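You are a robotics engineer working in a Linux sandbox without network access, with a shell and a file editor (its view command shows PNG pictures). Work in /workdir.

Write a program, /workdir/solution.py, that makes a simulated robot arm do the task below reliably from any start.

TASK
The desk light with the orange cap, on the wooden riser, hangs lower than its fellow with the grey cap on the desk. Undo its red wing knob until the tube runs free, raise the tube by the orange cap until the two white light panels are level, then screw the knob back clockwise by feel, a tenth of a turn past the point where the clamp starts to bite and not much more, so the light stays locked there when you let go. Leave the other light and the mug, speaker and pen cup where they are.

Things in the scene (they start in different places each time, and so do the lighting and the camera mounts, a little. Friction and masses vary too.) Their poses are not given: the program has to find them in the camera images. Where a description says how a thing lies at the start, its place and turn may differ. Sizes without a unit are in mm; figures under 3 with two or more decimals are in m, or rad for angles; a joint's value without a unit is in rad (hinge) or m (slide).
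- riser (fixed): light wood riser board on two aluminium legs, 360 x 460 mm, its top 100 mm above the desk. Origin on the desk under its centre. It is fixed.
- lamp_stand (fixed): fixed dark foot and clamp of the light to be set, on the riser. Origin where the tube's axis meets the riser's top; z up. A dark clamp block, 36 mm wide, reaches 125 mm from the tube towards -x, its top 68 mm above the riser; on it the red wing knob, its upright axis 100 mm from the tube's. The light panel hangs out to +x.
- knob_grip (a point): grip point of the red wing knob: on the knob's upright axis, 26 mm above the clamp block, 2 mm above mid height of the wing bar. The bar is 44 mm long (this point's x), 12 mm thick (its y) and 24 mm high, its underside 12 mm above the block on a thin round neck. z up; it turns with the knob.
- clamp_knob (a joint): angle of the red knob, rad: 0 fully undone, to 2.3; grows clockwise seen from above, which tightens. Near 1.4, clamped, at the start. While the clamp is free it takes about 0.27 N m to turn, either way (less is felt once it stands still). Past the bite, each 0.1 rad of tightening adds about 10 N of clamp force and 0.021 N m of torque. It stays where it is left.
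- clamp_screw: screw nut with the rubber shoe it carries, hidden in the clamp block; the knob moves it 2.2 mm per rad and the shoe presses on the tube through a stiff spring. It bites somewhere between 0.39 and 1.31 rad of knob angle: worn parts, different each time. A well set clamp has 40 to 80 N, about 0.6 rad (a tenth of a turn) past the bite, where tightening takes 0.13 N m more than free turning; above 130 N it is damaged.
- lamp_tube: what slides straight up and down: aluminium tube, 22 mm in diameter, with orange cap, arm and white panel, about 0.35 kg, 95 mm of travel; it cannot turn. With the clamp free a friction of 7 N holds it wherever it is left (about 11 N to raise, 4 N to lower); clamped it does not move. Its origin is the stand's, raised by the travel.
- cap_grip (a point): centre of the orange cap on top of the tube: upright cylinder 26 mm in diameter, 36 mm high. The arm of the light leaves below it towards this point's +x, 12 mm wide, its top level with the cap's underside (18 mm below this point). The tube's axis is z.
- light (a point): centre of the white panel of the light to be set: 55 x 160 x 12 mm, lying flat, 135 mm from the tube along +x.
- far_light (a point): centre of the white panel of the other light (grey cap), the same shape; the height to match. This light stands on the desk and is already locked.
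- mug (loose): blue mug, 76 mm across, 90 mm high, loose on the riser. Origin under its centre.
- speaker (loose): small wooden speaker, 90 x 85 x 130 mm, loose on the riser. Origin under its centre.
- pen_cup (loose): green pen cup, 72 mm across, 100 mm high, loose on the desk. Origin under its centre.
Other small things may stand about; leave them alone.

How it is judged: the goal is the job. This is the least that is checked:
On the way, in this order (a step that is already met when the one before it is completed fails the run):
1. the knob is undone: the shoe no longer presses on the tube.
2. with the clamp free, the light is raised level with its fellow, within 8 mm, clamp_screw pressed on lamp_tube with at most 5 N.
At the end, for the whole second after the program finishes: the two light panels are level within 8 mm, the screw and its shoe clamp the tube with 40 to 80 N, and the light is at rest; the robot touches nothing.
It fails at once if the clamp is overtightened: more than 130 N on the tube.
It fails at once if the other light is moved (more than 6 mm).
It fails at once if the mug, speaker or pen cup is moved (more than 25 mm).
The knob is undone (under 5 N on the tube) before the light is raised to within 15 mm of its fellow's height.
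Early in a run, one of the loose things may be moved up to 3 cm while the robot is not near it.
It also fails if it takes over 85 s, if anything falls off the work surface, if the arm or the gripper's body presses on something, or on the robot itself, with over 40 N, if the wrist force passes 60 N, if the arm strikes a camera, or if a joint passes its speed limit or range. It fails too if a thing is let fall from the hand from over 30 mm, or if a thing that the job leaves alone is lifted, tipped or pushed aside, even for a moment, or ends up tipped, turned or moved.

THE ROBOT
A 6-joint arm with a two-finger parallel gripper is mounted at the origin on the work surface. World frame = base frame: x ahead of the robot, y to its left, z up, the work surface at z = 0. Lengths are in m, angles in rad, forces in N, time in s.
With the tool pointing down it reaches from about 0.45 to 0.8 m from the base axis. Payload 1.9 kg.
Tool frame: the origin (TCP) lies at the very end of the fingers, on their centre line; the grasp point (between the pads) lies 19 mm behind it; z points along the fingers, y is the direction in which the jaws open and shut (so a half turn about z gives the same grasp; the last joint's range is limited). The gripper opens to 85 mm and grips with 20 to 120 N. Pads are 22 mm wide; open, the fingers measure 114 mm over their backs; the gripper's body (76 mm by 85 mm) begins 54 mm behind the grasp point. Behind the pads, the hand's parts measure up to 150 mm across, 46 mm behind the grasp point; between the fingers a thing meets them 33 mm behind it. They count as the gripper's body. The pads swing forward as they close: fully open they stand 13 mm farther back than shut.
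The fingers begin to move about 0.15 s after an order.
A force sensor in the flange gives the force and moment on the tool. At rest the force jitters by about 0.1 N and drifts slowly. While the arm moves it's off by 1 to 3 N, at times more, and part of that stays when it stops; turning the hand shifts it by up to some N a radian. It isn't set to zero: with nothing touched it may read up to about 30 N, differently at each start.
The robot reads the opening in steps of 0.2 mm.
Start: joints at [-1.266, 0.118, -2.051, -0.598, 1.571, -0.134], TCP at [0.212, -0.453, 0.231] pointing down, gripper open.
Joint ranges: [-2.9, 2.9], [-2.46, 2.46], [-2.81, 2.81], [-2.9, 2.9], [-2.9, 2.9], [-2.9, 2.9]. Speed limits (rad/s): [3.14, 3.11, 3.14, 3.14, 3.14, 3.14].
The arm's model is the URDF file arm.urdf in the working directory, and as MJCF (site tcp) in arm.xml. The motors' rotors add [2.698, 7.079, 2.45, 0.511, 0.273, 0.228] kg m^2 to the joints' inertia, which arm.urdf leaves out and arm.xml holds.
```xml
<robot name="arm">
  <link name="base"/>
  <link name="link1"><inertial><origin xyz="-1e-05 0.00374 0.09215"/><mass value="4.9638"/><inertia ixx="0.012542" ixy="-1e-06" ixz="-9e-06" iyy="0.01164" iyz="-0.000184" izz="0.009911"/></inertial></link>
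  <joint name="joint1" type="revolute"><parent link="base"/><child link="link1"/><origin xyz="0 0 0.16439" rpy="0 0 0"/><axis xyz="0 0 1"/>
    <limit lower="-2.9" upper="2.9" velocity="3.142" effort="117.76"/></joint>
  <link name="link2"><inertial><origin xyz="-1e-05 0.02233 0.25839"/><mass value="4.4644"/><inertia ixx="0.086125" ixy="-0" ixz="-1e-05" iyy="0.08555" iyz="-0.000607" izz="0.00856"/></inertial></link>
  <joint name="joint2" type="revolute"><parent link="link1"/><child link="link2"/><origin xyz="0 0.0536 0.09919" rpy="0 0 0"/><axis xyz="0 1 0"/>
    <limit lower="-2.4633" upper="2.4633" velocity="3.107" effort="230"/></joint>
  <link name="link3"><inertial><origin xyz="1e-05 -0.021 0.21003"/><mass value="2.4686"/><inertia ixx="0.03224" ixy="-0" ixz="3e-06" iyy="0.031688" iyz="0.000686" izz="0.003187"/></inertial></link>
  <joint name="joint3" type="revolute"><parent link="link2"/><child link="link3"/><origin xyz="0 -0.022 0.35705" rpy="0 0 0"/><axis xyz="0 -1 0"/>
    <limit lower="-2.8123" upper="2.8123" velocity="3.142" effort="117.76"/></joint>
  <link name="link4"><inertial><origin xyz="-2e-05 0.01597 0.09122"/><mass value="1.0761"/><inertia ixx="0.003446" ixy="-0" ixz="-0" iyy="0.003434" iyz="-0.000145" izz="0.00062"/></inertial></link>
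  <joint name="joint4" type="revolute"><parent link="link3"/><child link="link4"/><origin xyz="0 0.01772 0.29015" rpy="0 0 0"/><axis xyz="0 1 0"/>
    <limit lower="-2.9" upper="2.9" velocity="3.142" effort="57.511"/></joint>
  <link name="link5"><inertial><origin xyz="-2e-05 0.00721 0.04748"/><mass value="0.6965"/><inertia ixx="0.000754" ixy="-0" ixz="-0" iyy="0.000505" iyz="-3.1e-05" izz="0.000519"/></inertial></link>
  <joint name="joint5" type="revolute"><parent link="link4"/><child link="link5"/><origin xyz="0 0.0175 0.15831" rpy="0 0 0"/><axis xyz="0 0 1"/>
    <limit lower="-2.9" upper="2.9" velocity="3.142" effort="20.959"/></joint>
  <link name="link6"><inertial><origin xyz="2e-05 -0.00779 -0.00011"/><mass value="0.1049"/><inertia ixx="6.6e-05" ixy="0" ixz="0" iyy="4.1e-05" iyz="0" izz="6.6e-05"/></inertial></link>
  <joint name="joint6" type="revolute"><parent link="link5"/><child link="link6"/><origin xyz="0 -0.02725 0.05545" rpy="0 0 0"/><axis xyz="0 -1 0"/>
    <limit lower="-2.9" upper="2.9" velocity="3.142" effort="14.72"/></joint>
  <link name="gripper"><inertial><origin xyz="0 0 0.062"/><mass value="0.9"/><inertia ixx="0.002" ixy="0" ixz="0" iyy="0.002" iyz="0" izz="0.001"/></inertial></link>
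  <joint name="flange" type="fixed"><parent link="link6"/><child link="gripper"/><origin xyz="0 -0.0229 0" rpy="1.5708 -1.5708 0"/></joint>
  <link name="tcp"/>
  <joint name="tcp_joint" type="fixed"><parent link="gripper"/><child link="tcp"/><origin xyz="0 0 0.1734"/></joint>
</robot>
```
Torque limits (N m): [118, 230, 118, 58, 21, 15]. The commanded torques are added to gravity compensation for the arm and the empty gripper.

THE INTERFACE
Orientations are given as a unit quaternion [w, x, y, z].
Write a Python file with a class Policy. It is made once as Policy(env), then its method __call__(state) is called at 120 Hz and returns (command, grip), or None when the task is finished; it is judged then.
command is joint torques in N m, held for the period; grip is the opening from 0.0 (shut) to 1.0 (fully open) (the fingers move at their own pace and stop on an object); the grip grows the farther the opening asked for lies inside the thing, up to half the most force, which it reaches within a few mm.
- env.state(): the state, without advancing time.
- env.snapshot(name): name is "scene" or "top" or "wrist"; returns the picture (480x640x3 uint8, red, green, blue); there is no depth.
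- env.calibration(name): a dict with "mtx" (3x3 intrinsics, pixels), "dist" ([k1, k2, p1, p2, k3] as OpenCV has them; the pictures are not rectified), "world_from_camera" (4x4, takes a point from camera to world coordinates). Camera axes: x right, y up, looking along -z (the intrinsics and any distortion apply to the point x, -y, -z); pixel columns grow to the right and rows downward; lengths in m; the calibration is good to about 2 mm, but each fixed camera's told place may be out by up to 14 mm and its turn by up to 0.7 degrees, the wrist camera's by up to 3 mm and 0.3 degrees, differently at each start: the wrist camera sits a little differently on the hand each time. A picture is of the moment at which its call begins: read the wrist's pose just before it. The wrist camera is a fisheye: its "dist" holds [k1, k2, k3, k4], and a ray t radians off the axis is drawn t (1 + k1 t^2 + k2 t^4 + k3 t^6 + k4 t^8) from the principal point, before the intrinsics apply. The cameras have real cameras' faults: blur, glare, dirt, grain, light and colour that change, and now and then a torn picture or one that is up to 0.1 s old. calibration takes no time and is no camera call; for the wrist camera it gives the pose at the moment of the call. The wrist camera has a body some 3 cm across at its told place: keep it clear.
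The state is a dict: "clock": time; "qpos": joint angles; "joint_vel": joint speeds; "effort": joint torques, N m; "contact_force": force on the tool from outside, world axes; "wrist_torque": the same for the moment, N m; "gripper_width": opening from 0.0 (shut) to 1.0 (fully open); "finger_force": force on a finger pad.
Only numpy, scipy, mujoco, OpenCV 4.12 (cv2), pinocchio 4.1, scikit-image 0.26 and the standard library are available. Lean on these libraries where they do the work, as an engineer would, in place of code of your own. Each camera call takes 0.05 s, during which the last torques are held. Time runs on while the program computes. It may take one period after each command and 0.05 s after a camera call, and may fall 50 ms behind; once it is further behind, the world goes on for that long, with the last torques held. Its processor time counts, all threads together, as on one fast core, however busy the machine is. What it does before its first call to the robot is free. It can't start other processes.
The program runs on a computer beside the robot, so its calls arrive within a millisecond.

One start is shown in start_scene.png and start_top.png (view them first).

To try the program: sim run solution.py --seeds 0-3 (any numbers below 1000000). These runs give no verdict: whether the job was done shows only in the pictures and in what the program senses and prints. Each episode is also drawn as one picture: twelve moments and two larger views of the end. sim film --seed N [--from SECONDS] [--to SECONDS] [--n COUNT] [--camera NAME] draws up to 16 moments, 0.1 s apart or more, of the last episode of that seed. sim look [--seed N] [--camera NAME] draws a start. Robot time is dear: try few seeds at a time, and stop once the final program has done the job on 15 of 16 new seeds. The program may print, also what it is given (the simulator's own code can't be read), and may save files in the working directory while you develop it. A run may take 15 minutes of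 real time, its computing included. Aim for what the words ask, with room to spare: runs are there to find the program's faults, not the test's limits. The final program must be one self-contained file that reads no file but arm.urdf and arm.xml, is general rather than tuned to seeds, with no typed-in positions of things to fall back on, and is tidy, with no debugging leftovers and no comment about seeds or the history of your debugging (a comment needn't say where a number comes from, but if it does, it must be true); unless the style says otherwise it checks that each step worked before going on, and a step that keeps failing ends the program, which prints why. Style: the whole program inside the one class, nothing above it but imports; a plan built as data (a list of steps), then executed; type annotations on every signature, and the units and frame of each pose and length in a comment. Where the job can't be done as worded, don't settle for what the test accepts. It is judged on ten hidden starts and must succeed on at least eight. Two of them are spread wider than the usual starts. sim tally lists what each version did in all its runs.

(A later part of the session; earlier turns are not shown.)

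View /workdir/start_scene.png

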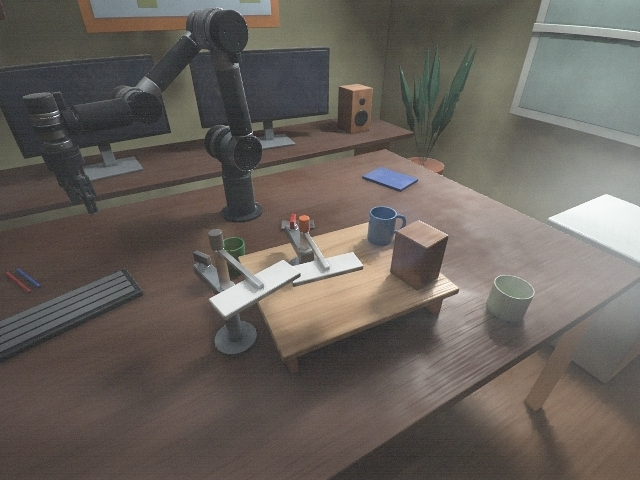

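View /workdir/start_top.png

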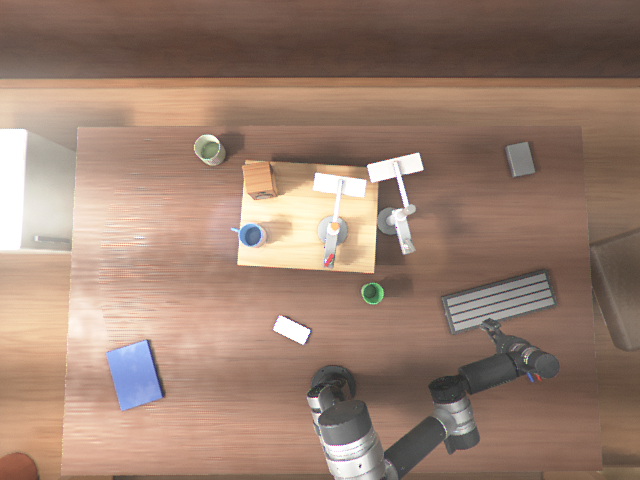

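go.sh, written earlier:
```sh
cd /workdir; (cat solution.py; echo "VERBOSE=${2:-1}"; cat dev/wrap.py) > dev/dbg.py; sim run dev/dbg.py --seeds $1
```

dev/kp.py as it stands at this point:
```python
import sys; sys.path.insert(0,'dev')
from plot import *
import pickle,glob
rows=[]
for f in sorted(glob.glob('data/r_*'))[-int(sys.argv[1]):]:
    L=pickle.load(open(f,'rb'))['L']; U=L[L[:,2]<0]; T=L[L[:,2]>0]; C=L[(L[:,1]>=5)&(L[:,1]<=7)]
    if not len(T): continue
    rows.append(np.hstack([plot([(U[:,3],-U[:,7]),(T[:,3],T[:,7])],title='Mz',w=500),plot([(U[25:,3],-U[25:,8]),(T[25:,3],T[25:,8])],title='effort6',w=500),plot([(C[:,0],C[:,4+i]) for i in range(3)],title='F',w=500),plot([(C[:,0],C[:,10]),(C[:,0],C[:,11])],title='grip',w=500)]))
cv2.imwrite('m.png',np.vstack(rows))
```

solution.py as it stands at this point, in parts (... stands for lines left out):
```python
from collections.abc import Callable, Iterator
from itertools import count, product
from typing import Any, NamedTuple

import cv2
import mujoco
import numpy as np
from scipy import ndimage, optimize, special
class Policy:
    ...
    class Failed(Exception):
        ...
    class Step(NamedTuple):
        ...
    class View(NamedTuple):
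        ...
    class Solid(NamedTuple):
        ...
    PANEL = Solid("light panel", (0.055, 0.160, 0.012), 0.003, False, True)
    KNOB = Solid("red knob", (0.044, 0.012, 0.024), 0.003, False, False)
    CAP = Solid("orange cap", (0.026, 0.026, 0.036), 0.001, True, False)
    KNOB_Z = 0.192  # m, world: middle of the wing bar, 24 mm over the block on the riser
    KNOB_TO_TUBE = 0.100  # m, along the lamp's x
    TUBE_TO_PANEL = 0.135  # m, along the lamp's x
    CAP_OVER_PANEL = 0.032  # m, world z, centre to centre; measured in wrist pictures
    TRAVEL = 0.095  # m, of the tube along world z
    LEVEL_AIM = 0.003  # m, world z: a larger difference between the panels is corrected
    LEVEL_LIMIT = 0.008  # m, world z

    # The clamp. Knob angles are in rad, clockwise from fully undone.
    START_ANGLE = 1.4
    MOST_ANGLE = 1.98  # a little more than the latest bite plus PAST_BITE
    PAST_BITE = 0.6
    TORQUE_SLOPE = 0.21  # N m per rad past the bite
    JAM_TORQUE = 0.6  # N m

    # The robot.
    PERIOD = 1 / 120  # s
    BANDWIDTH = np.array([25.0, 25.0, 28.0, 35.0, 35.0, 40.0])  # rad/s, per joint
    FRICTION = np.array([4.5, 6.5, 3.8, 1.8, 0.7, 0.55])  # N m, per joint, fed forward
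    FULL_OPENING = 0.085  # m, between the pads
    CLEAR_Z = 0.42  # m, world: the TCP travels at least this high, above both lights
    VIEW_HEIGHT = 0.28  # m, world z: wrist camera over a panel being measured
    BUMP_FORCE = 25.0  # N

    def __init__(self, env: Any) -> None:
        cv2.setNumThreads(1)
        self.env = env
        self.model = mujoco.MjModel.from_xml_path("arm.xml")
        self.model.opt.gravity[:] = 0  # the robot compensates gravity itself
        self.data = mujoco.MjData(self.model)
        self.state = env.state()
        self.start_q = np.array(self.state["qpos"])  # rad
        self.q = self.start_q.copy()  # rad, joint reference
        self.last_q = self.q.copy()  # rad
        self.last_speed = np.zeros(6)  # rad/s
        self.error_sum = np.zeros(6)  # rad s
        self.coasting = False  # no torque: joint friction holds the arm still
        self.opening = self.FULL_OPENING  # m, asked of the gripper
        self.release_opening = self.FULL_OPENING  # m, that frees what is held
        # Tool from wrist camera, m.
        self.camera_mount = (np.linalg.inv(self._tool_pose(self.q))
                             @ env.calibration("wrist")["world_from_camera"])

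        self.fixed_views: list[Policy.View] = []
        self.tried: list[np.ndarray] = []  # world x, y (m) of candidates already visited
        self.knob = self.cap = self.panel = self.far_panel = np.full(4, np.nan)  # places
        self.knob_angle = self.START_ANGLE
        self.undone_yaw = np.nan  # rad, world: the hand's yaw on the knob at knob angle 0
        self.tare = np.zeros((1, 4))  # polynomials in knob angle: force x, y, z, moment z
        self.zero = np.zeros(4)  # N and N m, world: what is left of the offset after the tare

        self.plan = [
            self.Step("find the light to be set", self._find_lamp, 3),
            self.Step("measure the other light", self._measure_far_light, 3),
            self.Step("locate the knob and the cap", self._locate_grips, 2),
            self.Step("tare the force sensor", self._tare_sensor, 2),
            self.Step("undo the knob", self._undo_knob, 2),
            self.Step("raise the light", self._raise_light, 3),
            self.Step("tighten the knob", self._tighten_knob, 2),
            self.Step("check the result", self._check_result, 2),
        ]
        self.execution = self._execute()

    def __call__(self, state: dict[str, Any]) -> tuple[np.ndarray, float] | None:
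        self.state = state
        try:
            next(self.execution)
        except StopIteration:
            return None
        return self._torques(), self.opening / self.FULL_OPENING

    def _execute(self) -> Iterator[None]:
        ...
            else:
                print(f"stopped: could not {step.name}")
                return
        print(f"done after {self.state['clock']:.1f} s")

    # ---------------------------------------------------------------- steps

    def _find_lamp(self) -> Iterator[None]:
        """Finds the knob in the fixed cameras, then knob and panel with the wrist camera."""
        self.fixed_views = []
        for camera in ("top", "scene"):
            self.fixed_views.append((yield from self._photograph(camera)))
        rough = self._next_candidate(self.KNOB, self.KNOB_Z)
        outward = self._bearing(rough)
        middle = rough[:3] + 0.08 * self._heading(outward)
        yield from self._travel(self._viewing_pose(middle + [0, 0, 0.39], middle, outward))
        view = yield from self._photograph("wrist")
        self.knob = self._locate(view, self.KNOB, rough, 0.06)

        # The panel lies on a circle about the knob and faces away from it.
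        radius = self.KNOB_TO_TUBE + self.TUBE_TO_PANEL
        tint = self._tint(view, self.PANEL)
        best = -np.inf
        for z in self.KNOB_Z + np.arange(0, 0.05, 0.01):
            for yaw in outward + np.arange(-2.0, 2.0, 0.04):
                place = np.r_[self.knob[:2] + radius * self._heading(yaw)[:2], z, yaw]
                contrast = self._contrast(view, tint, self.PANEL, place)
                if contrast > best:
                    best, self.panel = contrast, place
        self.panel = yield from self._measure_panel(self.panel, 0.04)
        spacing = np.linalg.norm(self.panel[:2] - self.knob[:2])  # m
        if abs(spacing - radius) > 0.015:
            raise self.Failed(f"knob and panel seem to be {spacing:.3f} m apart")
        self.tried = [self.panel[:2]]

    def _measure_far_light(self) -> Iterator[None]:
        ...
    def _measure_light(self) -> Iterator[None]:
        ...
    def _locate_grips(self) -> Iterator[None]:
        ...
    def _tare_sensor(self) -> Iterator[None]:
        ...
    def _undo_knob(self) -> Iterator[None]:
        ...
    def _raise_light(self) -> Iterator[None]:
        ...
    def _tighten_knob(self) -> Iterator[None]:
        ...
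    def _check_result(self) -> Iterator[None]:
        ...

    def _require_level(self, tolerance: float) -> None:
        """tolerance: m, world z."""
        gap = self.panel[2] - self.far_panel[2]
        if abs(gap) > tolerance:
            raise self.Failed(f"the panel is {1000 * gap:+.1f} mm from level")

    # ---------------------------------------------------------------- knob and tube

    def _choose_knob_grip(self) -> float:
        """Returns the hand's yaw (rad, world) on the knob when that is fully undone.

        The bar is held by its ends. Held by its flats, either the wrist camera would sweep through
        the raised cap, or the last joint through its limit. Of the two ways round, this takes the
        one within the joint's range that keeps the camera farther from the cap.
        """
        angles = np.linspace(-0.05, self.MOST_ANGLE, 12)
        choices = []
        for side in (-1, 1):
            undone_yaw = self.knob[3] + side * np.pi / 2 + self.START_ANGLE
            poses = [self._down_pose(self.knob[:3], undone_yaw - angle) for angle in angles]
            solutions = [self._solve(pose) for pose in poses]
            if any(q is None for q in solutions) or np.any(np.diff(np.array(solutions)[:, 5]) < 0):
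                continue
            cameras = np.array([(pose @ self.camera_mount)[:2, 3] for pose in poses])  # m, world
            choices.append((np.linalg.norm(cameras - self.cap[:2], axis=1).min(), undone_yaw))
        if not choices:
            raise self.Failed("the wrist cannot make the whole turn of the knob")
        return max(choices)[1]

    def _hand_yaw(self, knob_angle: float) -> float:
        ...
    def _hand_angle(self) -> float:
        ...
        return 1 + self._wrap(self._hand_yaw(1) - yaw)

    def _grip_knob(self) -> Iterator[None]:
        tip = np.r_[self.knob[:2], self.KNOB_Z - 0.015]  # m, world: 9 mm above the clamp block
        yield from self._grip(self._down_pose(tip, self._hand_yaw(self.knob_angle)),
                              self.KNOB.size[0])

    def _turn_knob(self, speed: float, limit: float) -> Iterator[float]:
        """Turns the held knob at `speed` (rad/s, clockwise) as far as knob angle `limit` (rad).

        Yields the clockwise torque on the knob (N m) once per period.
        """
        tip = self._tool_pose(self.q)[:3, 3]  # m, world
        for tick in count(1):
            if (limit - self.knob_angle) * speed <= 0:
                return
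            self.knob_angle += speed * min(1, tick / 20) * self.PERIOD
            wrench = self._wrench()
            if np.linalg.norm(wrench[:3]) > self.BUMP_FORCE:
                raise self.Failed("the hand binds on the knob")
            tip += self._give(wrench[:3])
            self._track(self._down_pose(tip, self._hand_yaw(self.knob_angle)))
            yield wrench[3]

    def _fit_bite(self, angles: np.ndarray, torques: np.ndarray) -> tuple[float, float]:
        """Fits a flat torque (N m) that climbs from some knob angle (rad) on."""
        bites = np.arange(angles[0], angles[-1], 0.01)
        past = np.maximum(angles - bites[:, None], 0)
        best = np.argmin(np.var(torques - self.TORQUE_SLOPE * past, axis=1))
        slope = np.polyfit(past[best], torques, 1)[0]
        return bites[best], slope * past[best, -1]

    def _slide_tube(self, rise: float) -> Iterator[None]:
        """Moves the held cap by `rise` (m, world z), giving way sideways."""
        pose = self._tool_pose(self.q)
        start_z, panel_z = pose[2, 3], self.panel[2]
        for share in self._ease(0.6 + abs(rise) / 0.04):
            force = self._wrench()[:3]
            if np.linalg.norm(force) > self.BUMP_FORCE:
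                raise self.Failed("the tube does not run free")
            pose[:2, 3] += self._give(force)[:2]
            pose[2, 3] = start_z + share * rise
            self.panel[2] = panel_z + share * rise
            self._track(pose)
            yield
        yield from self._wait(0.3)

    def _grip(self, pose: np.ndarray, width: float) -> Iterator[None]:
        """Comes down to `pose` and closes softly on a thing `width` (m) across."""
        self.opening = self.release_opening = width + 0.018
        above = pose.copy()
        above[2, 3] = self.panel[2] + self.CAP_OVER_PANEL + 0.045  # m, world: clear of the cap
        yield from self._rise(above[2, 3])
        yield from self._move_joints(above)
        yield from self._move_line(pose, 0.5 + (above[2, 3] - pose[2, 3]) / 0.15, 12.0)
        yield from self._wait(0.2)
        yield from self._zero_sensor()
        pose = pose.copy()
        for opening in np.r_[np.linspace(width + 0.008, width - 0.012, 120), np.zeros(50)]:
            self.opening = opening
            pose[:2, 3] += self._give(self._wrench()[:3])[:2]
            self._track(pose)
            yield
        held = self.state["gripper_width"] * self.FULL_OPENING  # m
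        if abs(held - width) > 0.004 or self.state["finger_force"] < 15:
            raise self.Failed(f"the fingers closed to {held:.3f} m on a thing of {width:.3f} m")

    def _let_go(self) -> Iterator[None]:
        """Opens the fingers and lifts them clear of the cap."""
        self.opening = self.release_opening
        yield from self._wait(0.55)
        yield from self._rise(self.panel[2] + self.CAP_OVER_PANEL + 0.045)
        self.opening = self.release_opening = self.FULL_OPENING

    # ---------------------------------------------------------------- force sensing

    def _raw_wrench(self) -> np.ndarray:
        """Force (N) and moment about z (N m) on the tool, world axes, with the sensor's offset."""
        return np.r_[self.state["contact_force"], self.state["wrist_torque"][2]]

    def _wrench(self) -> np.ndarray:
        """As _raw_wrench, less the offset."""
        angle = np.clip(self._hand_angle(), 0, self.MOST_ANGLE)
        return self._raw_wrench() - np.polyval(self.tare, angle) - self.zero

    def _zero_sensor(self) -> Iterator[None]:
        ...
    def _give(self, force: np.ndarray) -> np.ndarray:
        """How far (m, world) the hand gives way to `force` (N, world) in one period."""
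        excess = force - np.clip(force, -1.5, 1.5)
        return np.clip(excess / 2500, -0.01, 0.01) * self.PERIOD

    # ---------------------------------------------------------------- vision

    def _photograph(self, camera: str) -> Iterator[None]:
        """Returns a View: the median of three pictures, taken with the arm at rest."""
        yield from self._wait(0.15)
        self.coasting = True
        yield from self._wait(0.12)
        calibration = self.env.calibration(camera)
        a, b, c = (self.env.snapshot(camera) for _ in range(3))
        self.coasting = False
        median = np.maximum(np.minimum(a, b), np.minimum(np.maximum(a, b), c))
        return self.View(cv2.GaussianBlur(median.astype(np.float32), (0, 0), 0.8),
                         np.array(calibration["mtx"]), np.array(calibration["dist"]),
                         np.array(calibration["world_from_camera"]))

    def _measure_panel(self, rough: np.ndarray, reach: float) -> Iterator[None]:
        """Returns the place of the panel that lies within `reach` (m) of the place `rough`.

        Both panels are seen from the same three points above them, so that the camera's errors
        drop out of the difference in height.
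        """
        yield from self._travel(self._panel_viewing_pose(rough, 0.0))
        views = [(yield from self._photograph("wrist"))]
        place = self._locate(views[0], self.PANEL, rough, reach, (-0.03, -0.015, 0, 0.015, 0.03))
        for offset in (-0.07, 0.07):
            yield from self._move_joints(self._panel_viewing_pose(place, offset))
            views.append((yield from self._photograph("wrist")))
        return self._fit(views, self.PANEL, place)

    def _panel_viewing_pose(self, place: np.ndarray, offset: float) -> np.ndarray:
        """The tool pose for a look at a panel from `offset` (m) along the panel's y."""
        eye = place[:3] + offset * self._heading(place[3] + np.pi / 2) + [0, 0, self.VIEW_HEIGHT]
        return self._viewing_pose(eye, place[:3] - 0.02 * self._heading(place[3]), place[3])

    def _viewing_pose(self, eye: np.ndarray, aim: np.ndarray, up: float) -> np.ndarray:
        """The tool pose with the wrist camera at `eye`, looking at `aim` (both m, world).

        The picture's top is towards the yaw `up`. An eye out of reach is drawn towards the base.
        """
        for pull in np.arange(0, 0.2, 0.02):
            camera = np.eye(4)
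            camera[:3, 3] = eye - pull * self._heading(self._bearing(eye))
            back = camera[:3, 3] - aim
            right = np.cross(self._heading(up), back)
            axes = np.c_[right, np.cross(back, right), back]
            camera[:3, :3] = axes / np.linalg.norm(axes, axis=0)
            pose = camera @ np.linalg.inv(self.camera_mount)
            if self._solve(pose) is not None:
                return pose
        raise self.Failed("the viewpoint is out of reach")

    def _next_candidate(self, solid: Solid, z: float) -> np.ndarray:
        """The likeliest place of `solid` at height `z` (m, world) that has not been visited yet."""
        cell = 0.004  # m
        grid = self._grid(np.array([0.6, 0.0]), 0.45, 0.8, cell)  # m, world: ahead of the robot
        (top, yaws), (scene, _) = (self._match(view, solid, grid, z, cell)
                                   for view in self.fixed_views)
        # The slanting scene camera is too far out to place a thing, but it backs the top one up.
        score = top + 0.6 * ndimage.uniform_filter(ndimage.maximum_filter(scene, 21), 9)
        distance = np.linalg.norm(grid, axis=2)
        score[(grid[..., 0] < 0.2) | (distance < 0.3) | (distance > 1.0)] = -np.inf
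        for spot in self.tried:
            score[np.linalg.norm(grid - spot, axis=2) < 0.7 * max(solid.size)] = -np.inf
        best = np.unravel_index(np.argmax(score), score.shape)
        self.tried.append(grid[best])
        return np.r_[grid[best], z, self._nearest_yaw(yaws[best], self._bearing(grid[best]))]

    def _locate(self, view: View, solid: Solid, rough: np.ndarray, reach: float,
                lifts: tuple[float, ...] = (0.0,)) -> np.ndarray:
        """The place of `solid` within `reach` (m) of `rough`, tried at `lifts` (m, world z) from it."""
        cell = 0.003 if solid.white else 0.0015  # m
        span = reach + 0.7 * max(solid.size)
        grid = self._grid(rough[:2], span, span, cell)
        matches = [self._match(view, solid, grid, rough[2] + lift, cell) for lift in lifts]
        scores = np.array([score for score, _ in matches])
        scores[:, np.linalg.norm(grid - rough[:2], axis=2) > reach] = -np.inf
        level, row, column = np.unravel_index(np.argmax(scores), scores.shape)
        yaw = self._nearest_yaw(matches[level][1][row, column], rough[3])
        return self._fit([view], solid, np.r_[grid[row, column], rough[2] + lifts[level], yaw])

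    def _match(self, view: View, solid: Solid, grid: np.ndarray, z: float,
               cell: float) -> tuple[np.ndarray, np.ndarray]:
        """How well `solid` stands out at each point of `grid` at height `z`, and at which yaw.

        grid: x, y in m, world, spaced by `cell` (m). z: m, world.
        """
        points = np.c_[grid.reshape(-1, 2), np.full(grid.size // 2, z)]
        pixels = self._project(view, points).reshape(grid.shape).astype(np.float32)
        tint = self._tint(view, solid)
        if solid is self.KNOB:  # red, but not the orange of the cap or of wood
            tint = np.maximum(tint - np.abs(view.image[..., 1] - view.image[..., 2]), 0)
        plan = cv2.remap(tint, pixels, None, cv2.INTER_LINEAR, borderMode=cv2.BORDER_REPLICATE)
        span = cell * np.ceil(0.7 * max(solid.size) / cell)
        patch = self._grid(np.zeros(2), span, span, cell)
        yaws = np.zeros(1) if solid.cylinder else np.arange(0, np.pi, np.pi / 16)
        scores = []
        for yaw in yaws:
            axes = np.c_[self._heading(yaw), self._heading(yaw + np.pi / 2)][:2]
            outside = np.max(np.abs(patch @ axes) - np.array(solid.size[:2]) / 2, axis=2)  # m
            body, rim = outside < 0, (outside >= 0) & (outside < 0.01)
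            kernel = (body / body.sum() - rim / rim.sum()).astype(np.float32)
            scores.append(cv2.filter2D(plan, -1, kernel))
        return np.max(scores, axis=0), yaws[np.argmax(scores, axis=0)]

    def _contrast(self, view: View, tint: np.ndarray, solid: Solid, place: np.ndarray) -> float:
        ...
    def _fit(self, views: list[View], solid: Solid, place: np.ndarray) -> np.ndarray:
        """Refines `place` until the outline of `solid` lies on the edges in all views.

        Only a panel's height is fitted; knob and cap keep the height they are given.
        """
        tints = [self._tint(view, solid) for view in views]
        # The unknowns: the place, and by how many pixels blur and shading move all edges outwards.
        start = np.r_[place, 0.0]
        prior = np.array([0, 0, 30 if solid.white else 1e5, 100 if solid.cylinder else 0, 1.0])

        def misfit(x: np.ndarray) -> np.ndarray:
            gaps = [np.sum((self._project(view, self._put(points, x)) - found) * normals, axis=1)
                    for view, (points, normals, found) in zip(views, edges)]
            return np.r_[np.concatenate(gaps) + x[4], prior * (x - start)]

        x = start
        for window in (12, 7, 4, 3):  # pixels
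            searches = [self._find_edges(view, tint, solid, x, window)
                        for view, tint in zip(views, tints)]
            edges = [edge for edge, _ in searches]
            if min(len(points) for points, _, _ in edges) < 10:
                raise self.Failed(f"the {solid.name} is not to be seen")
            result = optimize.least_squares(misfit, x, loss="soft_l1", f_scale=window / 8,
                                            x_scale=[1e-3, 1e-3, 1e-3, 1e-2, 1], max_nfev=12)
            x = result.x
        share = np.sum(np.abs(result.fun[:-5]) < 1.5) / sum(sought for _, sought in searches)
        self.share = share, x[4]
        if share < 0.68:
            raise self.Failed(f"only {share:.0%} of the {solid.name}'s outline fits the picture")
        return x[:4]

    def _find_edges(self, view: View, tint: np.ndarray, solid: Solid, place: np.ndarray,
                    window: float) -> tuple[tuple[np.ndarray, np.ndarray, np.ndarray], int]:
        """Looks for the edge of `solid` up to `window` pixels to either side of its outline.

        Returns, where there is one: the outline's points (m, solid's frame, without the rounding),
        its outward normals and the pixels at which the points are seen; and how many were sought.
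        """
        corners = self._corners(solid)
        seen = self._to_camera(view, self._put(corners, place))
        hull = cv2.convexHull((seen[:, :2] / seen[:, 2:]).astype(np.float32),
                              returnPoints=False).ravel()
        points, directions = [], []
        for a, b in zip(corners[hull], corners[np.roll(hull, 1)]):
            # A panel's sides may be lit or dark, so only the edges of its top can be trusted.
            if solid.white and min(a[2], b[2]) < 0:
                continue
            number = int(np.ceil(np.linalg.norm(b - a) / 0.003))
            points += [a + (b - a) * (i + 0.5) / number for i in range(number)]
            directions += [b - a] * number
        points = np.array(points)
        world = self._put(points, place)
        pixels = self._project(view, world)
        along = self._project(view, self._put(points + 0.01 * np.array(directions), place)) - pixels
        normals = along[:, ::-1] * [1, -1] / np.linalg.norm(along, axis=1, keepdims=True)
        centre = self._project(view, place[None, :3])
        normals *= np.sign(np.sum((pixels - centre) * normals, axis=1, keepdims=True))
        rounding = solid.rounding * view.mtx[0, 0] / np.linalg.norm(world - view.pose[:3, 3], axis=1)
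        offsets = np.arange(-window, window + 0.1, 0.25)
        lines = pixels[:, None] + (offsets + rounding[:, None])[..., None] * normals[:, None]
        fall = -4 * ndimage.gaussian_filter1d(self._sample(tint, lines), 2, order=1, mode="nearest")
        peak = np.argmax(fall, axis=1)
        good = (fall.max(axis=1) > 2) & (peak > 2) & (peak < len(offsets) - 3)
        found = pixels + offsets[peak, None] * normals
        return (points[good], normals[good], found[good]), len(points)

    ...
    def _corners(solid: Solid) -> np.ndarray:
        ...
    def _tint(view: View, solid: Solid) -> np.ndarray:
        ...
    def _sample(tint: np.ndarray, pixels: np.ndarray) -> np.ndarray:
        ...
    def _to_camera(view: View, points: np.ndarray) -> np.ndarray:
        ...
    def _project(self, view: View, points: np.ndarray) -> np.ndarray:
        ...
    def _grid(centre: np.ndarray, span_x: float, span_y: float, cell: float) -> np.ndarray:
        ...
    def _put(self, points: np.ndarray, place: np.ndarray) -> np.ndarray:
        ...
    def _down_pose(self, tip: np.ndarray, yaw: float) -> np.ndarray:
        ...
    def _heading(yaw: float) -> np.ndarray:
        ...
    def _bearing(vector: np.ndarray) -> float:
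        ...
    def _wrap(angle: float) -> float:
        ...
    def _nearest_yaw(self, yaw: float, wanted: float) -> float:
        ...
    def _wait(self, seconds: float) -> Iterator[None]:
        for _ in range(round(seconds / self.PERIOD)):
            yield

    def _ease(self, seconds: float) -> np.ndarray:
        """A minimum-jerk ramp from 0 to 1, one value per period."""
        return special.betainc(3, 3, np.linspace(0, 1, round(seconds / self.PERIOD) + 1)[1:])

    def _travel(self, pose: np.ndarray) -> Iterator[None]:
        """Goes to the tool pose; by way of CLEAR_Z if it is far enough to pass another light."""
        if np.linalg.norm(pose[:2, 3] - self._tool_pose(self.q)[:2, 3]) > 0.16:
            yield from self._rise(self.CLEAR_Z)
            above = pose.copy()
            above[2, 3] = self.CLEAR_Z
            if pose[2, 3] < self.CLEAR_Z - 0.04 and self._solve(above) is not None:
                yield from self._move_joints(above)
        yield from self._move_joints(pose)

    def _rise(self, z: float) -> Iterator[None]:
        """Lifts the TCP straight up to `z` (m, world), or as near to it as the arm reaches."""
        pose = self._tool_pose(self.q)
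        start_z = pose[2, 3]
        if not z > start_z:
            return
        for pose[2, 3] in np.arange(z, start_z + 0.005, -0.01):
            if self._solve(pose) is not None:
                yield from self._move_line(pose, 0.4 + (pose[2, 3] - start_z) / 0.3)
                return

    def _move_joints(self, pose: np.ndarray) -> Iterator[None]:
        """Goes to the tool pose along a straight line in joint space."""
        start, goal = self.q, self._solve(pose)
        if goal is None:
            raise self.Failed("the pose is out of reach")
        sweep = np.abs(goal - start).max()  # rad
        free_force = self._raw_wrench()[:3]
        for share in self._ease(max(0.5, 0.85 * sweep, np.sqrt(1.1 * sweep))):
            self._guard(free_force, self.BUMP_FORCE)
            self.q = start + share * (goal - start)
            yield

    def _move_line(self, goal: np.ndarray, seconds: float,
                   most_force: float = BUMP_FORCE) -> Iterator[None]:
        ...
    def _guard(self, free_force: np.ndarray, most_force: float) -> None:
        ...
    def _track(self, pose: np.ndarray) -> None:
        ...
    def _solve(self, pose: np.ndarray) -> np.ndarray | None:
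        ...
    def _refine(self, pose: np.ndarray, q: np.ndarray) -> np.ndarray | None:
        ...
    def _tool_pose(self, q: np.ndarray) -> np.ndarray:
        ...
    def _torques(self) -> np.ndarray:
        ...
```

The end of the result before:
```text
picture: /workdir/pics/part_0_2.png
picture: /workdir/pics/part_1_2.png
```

```bash
cd /workdir; python - <<'E'
s=open('solution.py').read()
def rep(a,b,n=1):
    global s
    assert s.count(a)>=1,a
    s=s.replace(a,b)
def between(a,b,new):
    global s
    i=s.index(a); j=s.index(b,i); s=s[:i]+new+s[j:]
rep("import Callable, Iterator","import Callable, Generator, Iterator")
between("    # The clamp. Knob","    # The robot.",'''    # The clamp. Knob angles are in rad, clockwise from fully undone.
    START_ANGLE = 1.4
    FREE_ANGLE = 0.06  # well before the earliest bite, just short of the end stop
    LEAST_ANGLE = -0.05  # the hand's sweep is planned from here ...
    MOST_ANGLE = 1.98  # ... to here, a little more than the latest bite plus PAST_BITE
    PAST_BITE = 0.6
    SET_TORQUE = 0.13  # N m more than free turning, at PAST_BITE
    TORQUE_SLOPE = 0.21  # N m per rad past the bite
    JAM_TORQUE = 0.6  # N m

''')
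rep('''    VIEW_HEIGHT = 0.28''','''    OVER_CAP = 0.045  # m, world z: a TCP this far over the cap's centre is clear of the lamp
    VIEW_HEIGHT = 0.28''')
rep("self.tried: list[np.ndarray] = []  # world x, y (m) of candidates already visited","self.visited: list[np.ndarray] = []  # m, world x and y of the candidates looked at")
between("        self.plan = [","        self.execution",'''        self.plan = [
            self.Step("photograph the desk", self._survey, 1),
            self.Step("find the light to be set", self._find_lamp, 3),
            self.Step("measure the other light", self._measure_far_light, 3),
            self.Step("locate the knob and the cap", self._locate_grips, 2),
            self.Step("tare the force sensor", self._tare_sensor, 2),
            self.Step("undo the knob", self._undo_knob, 2),
            self.Step("raise the light", self._raise_light, 3),
            self.Step("tighten the knob", self._tighten_knob, 2),
            self.Step("confirm that the lights are level", self._confirm_level, 2),
        ]
''')
between("    def _find_lamp","    # ---------------------------------------------------------------- knob and tube",'''    def _survey(self) -> Iterator[None]:
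        """Takes the fixed cameras' pictures while the arm is still out of their way."""
        for camera in ("top", "scene"):
            self.fixed_views.append((yield from self._photograph(camera)))

    def _find_lamp(self) -> Iterator[None]:
        """Finds the knob in the fixed cameras, then knob and panel with the wrist camera."""
        rough = self._next_candidate(self.KNOB, self.KNOB_Z)
        outward = self._bearing(rough)
        aim = rough[:3] + 0.08 * self._heading(outward)  # m, world
        eye = aim + [0, 0, 0.39]  # m, world: high enough to see the whole lamp
        yield from self._travel(self._viewing_pose(eye, aim, outward))
        view = yield from self._photograph("wrist")
        self.knob = self._locate(view, self.KNOB, rough, reach=0.06)

        # The panel lies on a circle about the knob and faces away from it.
        radius = self.KNOB_TO_TUBE + self.TUBE_TO_PANEL  # m
        heights = self.KNOB_Z + np.arange(0, 0.05, 0.01)  # m, world z
        places = [np.r_[self.knob[:2] + radius * self._heading(yaw)[:2], z, yaw]
                  for z, yaw in product(heights, outward + np.arange(-2.0, 2.0, 0.04))]
        tint = self._tint(view, self.PANEL)
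        contrasts = [self._contrast(view, tint, self.PANEL, place) for place in places]
        self.panel = yield from self._measure_panel(places[np.argmax(contrasts)], reach=0.04)
        spacing = np.linalg.norm(self.panel[:2] - self.knob[:2])  # m
        if abs(spacing - radius) > 0.015:
            raise self.Failed(f"knob and panel seem to be {spacing:.3f} m apart")

    def _measure_far_light(self) -> Iterator[None]:
        rough = self._next_candidate(self.PANEL, self.panel[2] + 0.6 * self.TRAVEL)
        self.far_panel = yield from self._measure_panel(rough, reach=0.05)
        rise = self.far_panel[2] - self.panel[2]  # m, world z
        if not self.LEVEL_LIMIT < rise < self.TRAVEL + self.LEVEL_LIMIT:
            raise self.Failed(f"the panel found is {1000 * rise:+.0f} mm from the one to be set")
        print(f"the light must rise {1000 * rise:.1f} mm, to a height of {self.far_panel[2]:.3f} m")

    def _locate_grips(self) -> Iterator[None]:
        """Looks twice, with the hand turned nearly opposite ways so that mount errors cancel."""
        to_tube = -self.TUBE_TO_PANEL * self._heading(self.panel[3])  # m, world
        self.cap = self.panel + np.r_[to_tube[:2], self.CAP_OVER_PANEL, 0]
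        self.undone_yaw = self._choose_knob_grip()
        outward = self._bearing(self.knob)
        side = np.sign(self._wrap(self._hand_yaw(self.START_ANGLE / 2) - outward))
        middle = np.r_[(self.knob[:2] + self.cap[:2]) / 2, self.cap[2]]  # m, world
        eye = middle + [0, 0, 0.25]  # m, world
        knobs, caps = [], []
        for up in (outward - 1.3 * side, outward + 1.3 * side):
            aim = middle - 0.025 * self._heading(up)  # m, world: keeps the fingers out of the way
            yield from self._travel(self._viewing_pose(eye, aim, up))
            view = yield from self._photograph("wrist")
            knobs.append(self._locate(view, self.KNOB, self.knob, reach=0.02))
            caps.append(self._locate(view, self.CAP, self.cap, reach=0.02))
        knob, cap = np.mean(knobs, axis=0), np.mean(caps, axis=0)  # places
        spacing = np.linalg.norm(cap[:2] - knob[:2])  # m
        if abs(spacing - self.KNOB_TO_TUBE) > 0.005:
            raise self.Failed(f"knob and cap seem to be {spacing:.3f} m apart")
        self.knob, self.cap = knob, cap
        self.undone_yaw = self._choose_knob_grip()

    def _tare_sensor(self) -> Iterator[None]:
        """The sensor's offset changes as the hand turns: records it in the air above the knob."""
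        tip = np.r_[self.knob[:2], self._hover_z()]  # m, world
        yield from self._move_joints(self._down_pose(tip, self._hand_yaw(self.LEAST_ANGLE)))
        yield from self._wait(0.2)
        angles, readings = [], []
        for _ in self._move_line(self._down_pose(tip, self._hand_yaw(self.MOST_ANGLE)), 3.5):
            angles.append(self._hand_angle())
            readings.append(self._raw_wrench())
            yield
        self.tare = np.polyfit(angles, readings, 4)
        scatter = np.std(np.polyval(self.tare[:, 3], angles) - np.array(readings)[:, 3])  # N m
        if scatter > 0.04:
            raise self.Failed(f"the moment scatters by {scatter:.3f} N m with nothing touched")

    def _undo_knob(self) -> Iterator[None]:
        yield from self._grip_knob()
        yield from self._turn_free()
        yield from self._let_go()

    def _raise_light(self) -> Iterator[None]:
        """Moves the cap by the measured difference in height, then measures the panel again."""
        rise = self.far_panel[2] - self.panel[2]  # m, world z
        if abs(rise) > self.LEVEL_AIM:
            # The fingertips stay 7 mm above the cap's underside, and so above the light's arm.
            tip = np.r_[self.cap[:2], self.panel[2] + self.CAP_OVER_PANEL - 0.011]  # m, world
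            yield from self._grip(self._down_pose(tip, self.panel[3]), self.CAP.size[0])
            yield from self._slide_tube(rise)
            yield from self._let_go()
        yield from self._require_level(self.LEVEL_AIM)

    def _tighten_knob(self) -> Iterator[None]:
        """Turns clockwise until the torque has been climbing for a tenth of a turn."""
        yield from self._grip_knob()
        if self.knob_angle > 2 * self.FREE_ANGLE:  # the bite can only be felt from the free side
            yield from self._turn_free()
        angles, torques = [], []
        past = extra = 0.0  # rad past the bite, and N m more than free turning
        for torque in self._turn_knob(0.4, self.MOST_ANGLE):
            if torque > self.JAM_TORQUE:
                raise self.Failed(f"the knob jams at {self.knob_angle:.2f} rad")
            angles.append(self.knob_angle)
            torques.append(torque)
            if len(angles) > 60 and len(angles) % 4 == 0:
                past, extra = self._fit_bite(np.array(angles), np.array(torques))
            if (past / self.PAST_BITE + extra / self.SET_TORQUE) / 2 >= 1:
                break
            yield
        felt = (f"{past:.2f} rad past the bite at {self.knob_angle - past:.2f} rad, "
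                f"{extra:.3f} N m more than free turning")
        if abs(past - self.PAST_BITE) > 0.15 or abs(extra - self.SET_TORQUE) > 0.035:
            raise self.Failed(f"the clamp feels wrong: {felt}")
        print(f"clamped {felt}")
        yield from self._wait(0.2)
        yield from self._let_go()

    def _confirm_level(self) -> Iterator[None]:
        yield from self._require_level(self.LEVEL_LIMIT)
        yield from self._wait(0.3)

    def _require_level(self, tolerance: float) -> Iterator[None]:
        """Measures the panel; fails unless it is within `tolerance` (m, world z) of the other."""
        self.panel = yield from self._measure_panel(self.panel, reach=0.02)
        gap = self.panel[2] - self.far_panel[2]  # m, world z
        seen = f"the panel is {1000 * gap:+.1f} mm from level"
        if abs(gap) > tolerance:
            raise self.Failed(seen)
        print(seen)

''')
rep("np.linspace(-0.05, self.MOST_ANGLE, 12)","np.linspace(self.LEAST_ANGLE, self.MOST_ANGLE, 12)")
between("    def _turn_knob","    def _slide_tube",'''    def _turn_free(self) -> Iterator[None]:
        """Undoes the held knob, and checks that the torque has stopped changing with the angle."""
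        angles, torques = [], []
        for torque in self._turn_knob(-0.5, self.FREE_ANGLE):
            if -torque > self.JAM_TORQUE:  # the end stop
                break
            angles.append(self.knob_angle)
            torques.append(-torque)
            yield
        yield from self._wait(0.1)
        if len(angles) < 70:
            raise self.Failed("the knob does not turn back")
        slope = np.polyfit(angles[-70:-3], torques[-70:-3], 1)[0]  # N m per rad
        if np.median(torques[-70:]) < 0.1:
            raise self.Failed("the knob does not turn with the hand")
        if slope < -0.7 * self.TORQUE_SLOPE:
            raise self.Failed("the shoe still presses on the tube")

    def _turn_knob(self, speed: float, limit: float) -> Iterator[float]:
        """Turns the held knob at `speed` (rad/s, clockwise) as far as knob angle `limit` (rad).

        Yields the clockwise torque on the knob (N m) once per period.
        """
        tip = self._tool_pose(self.q)[:3, 3]  # m, world
        for tick in count(1):
            if (limit - self.knob_angle) * speed <= 0:
                return
            self.knob_angle += speed * min(1, tick / 20) * self.PERIOD
            wrench = self._wrench()
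            if np.linalg.norm(wrench[:3]) > self.BUMP_FORCE:
                raise self.Failed("the hand binds on the knob")
            tip += self._give(wrench[:3])
            self._track(self._down_pose(tip, self._hand_yaw(self.knob_angle)))
            yield wrench[3]

    def _fit_bite(self, angles: np.ndarray, torques: np.ndarray) -> tuple[float, float]:
        """Fits a torque (N m) that is flat and then climbs with the knob angle (rad).

        Returns how far the last angle is past the bite, and how much the torque has climbed.
        """
        turning = angles > angles[0] + 0.05  # leaves out the start, where the grip winds up
        angles, torques = angles[turning], torques[turning]
        bites = np.arange(angles[0], angles[-1] - 0.02, 0.01)
        past = np.maximum(angles - bites[:, None], 0)
        past = past[np.argmin(np.var(torques - self.TORQUE_SLOPE * past, axis=1))]
        return past[-1], past[-1] * np.polyfit(past, torques, 1)[0]

''')
rep("start_z, panel_z = pose[2, 3], self.panel[2]","start_z, panel_z = pose[2, 3], self.panel[2]  # m, world")
between("    def _grip(self","    # ---------------------------------------------------------------- force sensing",'''    def _grip(self, pose: np.ndarray, width: float) -> Iterator[None]:
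        """Comes down to the tool pose and closes softly on a thing `width` (m) across."""
        self.opening = self.release_opening = width + 0.018  # m
        above = pose.copy()
        above[2, 3] = self._hover_z()
        yield from self._rise(above[2, 3])
        yield from self._move_joints(above)
        yield from self._move_line(pose, 0.5 + (above[2, 3] - pose[2, 3]) / 0.15, most_force=12.0)
        yield from self._wait(0.2)
        yield from self._zero_sensor()
        pose = pose.copy()
        openings = np.r_[np.linspace(width + 0.008, width - 0.012, 120), np.zeros(50)]  # m
        for opening in openings:
            self.opening = opening
            pose[:3, 3] += self._give(self._wrench()[:3])
            self._track(pose)
            yield
        held = self.state["gripper_width"] * self.FULL_OPENING  # m
        if abs(held - width) > 0.004 or self.state["finger_force"] < 15:
            raise self.Failed(f"the fingers closed to {held:.3f} m on a thing of {width:.3f} m")

    def _let_go(self) -> Iterator[None]:
        """Opens the fingers and lifts them clear of the lamp."""
        if self.opening < self.FULL_OPENING:
            self.opening = self.release_opening
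            yield from self._wait(0.55)
            yield from self._rise(self._hover_z())
            self.opening = self.FULL_OPENING

    def _hover_z(self) -> float:
        """The height (m, world) at which the TCP moves about over the lamp."""
        return self.panel[2] + self.CAP_OVER_PANEL + self.OVER_CAP

''')
rep("def _photograph(self, camera: str) -> Iterator[None]:\n        \"\"\"Returns a View: the median of three pictures, taken with the arm at rest.\"\"\"","def _photograph(self, camera: str) -> Generator[None, None, View]:\n        \"\"\"Returns the median of three pictures, taken with the arm at rest.\"\"\"")
rep("def _measure_panel(self, rough: np.ndarray, reach: float) -> Iterator[None]:","def _measure_panel(self, rough: np.ndarray, reach: float) -> Generator[None, None, np.ndarray]:")
rep("""        place = self._locate(views[0], self.PANEL, rough, reach, (-0.03, -0.015, 0, 0.015, 0.03))
        for offset in (-0.07, 0.07):""","""        lifts = (-0.03, -0.015, 0, 0.015, 0.03)  # m, world z
        place = self._locate(views[0], self.PANEL, rough, reach, lifts)
        for offset in (-0.07, 0.07):  # m, along the panel's y""")
rep("""        eye = place[:3] + offset * self._heading(place[3] + np.pi / 2) + [0, 0, self.VIEW_HEIGHT]
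        return self._viewing_pose(eye, place[:3] - 0.02 * self._heading(place[3]), place[3])""","""        # Both in m, world. Aiming a little short keeps the fingers out of the way.
        eye, aim = self._put(np.array([[0, offset, self.VIEW_HEIGHT], [-0.02, 0, 0]]), place)
        return self._viewing_pose(eye, aim, place[3])""")
rep("for pull in np.arange(0, 0.2, 0.02):","for pull in np.arange(0, 0.2, 0.02):  # m")
rep("camera = np.eye(4)\n","camera = np.eye(4)  # world from camera, m\n")
rep('''"""The likeliest place of `solid` at height `z` (m, world) that has not been visited yet."""''','''"""The likeliest place of `solid` at height `z` (m, world), going by the fixed cameras.

        A spot that has been visited in vain counts for less the next time.
        """''')
between("        distance = np.linalg.norm(grid, axis=2)","        return np.r_[grid[best]",'''        distance = np.linalg.norm(grid, axis=2)  # m, from the base axis
        score[(grid[..., 0] < 0.2) | (distance < 0.3) | (distance > 1.0)] = -np.inf
        if solid is self.PANEL:  # not the one that is known already
            score[np.linalg.norm(grid - self.panel[:2], axis=2) < 0.1] = -np.inf
        for spot in self.visited:
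            score[np.linalg.norm(grid - spot, axis=2) < 0.7 * max(solid.size)] *= 0.6
        best = np.unravel_index(np.argmax(score), score.shape)
        self.visited.append(grid[best])
''')
rep("        self.share = share, x[4]\n","")
rep("span = reach + 0.7 * max(solid.size)\n","span = reach + 0.7 * max(solid.size)  # m\n")
rep("span = cell * np.ceil(0.7 * max(solid.size) / cell)\n","span = cell * np.ceil(0.7 * max(solid.size) / cell)  # m\n")
rep("number = int(np.ceil(np.linalg.norm(b - a) / 0.003))","number = int(np.ceil(np.linalg.norm(b - a) / 0.003))  # a point every 3 mm")
between("    def _travel","    def _move_joints",'''    def _travel(self, pose: np.ndarray) -> Iterator[None]:
        """Goes to the tool pose; by way of CLEAR_Z if it is far enough to pass another light."""
        distance = np.linalg.norm(pose[:2, 3] - self._tool_pose(self.q)[:2, 3])  # m, world x and y
        if distance > 0.16:
            yield from self._rise(self.CLEAR_Z)
            above = pose.copy()
            above[2, 3] = self.CLEAR_Z
            drop = self.CLEAR_Z - pose[2, 3]  # m, world z
            if drop > 0.04 and self._solve(above) is not None:
                yield from self._move_joints(above)
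        yield from self._move_joints(pose)

    def _rise(self, z: float) -> Iterator[None]:
        """Lifts the TCP straight up to `z` (m, world), or as near to it as the arm reaches."""
        start = self._tool_pose(self.q)
        for lift in np.arange(z - start[2, 3], 0.005, -0.01):  # m, world z
            goal = start.copy()
            goal[2, 3] += lift
            if self._solve(goal) is not None:
                yield from self._move_line(goal, 0.4 + lift / 0.3)
                return

''')
open('solution.py','w').write(s)
E
sed -i 's|(cat solution.py;|(sed "s/^        if share < 0.68:/        self.share = round(float(share),2), round(float(x[4]),2)\\n\&/" solution.py;|' dev/go.sh
sed -i 's/C=L\[(L\[:,1\]>=5)&(L\[:,1\]<=7)\]/C=L[(L[:,1]>=5)\&(L[:,1]<=7)]/' dev/kp.py
bash dev/go.sh 9; bash dev/go.sh 11; bash dev/go.sh 0;  python dev/kp.py 3
```

View /workdir/m.png

```text
seed 9: ran (55.62 s, 0.68 s of it while the program computed)
  peaks (forces smoothed over 0.04 s; joint_speed as a share of its limit): {'wrist_N': 11.86, 'joint_speed': 0.7}
  printed:
    t=0.0 photograph the desk
    t=0.7 find the light to be set
       fit red knob 1 [ 0.4068  0.2545  0.192  -0.1122] (1.0, -0.64)
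       fit light panel 1 [0.6311 0.3269 0.2035 0.3145] (0.96, -0.35)
       fit light panel 3 [0.6311 0.3268 0.2049 0.3142] (0.95, -0.62)
    t=7.1 measure the other light
       fit light panel 1 [ 0.6142 -0.4063  0.2744 -0.3462] (0.97, -0.25)
       fit light panel 3 [ 0.6143 -0.4063  0.2741 -0.3466] (0.97, -0.35)
    the light must rise 69.2 mm, to a height of 0.274 m
    t=11.8 locate the knob and the cap
       fit red knob 1 [ 0.4061  0.257   0.192  -0.1062] (1.0, -0.59)
       fit orange cap 1 [0.502  0.2878 0.2369 0.    ] (0.89, -0.57)
       fit red knob 1 [ 0.4051  0.2534  0.192  -0.1134] (1.0, -0.71)
       fit orange cap 1 [ 0.5012  0.2847  0.2369 -0.    ] (1.0, -0.64)
    t=17.4 tare the force sensor
    t=22.1 undo the knob
    t=30.1 raise the light
       fit light panel 1 [0.631  0.327  0.2744 0.3155] (0.95, -0.63)
       fit light panel 3 [0.6311 0.327  0.2749 0.3144] (0.96, -0.86)
    the panel is +0.9 mm from level
    t=40.4 tighten the knob
    clamped 0.63 rad past the bite at 0.50 rad, 0.128 N m more than free turning
    t=49.3 confirm that the lights are level
       fit light panel 1 [0.6311 0.3269 0.2745 0.3152] (0.96, -0.75)
       fit light panel 3 [0.6311 0.327  0.2749 0.3147] (0.96, -0.81)
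    the panel is +0.8 mm from level
    done after 54.3 s
seed 9 drawn, picture: /workdir/pics/film_9_9.png
1 run
seed 11: ran (59.2 s, 0.71 s of it while the program computed)
  peaks (forces smoothed over 0.04 s; joint_speed as a share of its limit): {'wrist_N': 11.97, 'joint_speed': 0.7}
  printed:
    t=0.0 photograph the desk
    t=0.7 find the light to be set
       fit red knob 1 [ 0.3367  0.3026  0.192  -0.6033] (1.0, -0.32)
       fit light panel 1 [ 0.5643  0.2558  0.2077 -0.2044] (0.94, -0.94)
       fit light panel 3 [ 0.5643  0.2557  0.209  -0.2043] (0.94, -1.36)
    t=8.1 measure the other light
       fit light panel 1 [ 0.6846 -0.2748  0.2696  0.0101] (0.97, -0.11)
       fit light panel 3 [ 0.6846 -0.2749  0.2709  0.0097] (0.94, -0.38)
    the light must rise 61.9 mm, to a height of 0.271 m
    t=12.9 locate the knob and the cap
       fit red knob 1 [ 0.3337  0.3039  0.192  -0.5781] (1.0, -1.13)
       fit orange cap 1 [0.432  0.2839 0.241  0.0001] (1.0, -0.89)
       fit red knob 1 [ 0.3378  0.3044  0.192  -0.6038] (1.0, -0.73)
       fit orange cap 1 [0.4357 0.2838 0.241  0.0001] (1.0, -1.02)
    t=18.8 tare the force sensor
    t=23.2 undo the knob
    t=31.2 raise the light
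       fit light panel 1 [ 0.5643  0.2559  0.27   -0.2035] (0.94, -1.42)
       fit light panel 3 [ 0.5644  0.2558  0.271  -0.2037] (0.93, -1.56)
    the panel is +0.1 mm from level
    t=42.5 tighten the knob
    clamped 0.61 rad past the bite at 0.76 rad, 0.128 N m more than free turning
    t=53.3 confirm that the lights are level
       fit light panel 1 [ 0.5644  0.2559  0.27   -0.2033] (0.93, -1.58)
       fit light panel 3 [ 0.5644  0.2559  0.271  -0.2037] (0.93, -1.65)
    the panel is +0.1 mm from level
    done after 57.9 s
seed 11 drawn, picture: /workdir/pics/film_10_11.png
1 run
seed 0: ran (18.1 s, 0.56 s of it while the program computed)
  peaks (forces smoothed over 0.04 s; joint_speed as a share of its limit): {'wrist_N': 3.46, 'joint_speed': 0.7}
  printed:
    t=0.0 photograph the desk
    t=0.7 find the light to be set
       fit red knob 1 [ 0.4493  0.188   0.192  -0.3964] (0.93, -1.64)
       fit light panel 1 [0.6846 0.1931 0.2101 0.0117] (0.81, 0.72)
       fit light panel 3 [0.6846 0.1932 0.2111 0.0111] (0.84, 0.52)
    t=7.0 measure the other light
       fit light panel 1 [ 0.7189 -0.2529  0.2659 -0.3941] (0.97, 0.62)
       fit light panel 3 [ 0.7189 -0.2529  0.2653 -0.3942] (0.97, 0.76)
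    the light must rise 54.2 mm, to a height of 0.265 m
    t=11.4 locate the knob and the cap
       fit red knob 1 [ 0.4503  0.1888  0.192  -0.3756] (1.0, -1.06)
    locate the knob and the cap, try 1 of 2: only 46% of the orange cap's outline fits the picture
    t=15.2 locate the knob and the cap
       fit red knob 1 [ 0.4504  0.1887  0.192  -0.3683] (1.0, -1.07)
    locate the knob and the cap, try 2 of 2: only 48% of the orange cap's outline fits the picture
    stopped: could not locate the knob and the cap
seed 0 drawn, picture: /workdir/pics/film_11_0.png
1 run
```

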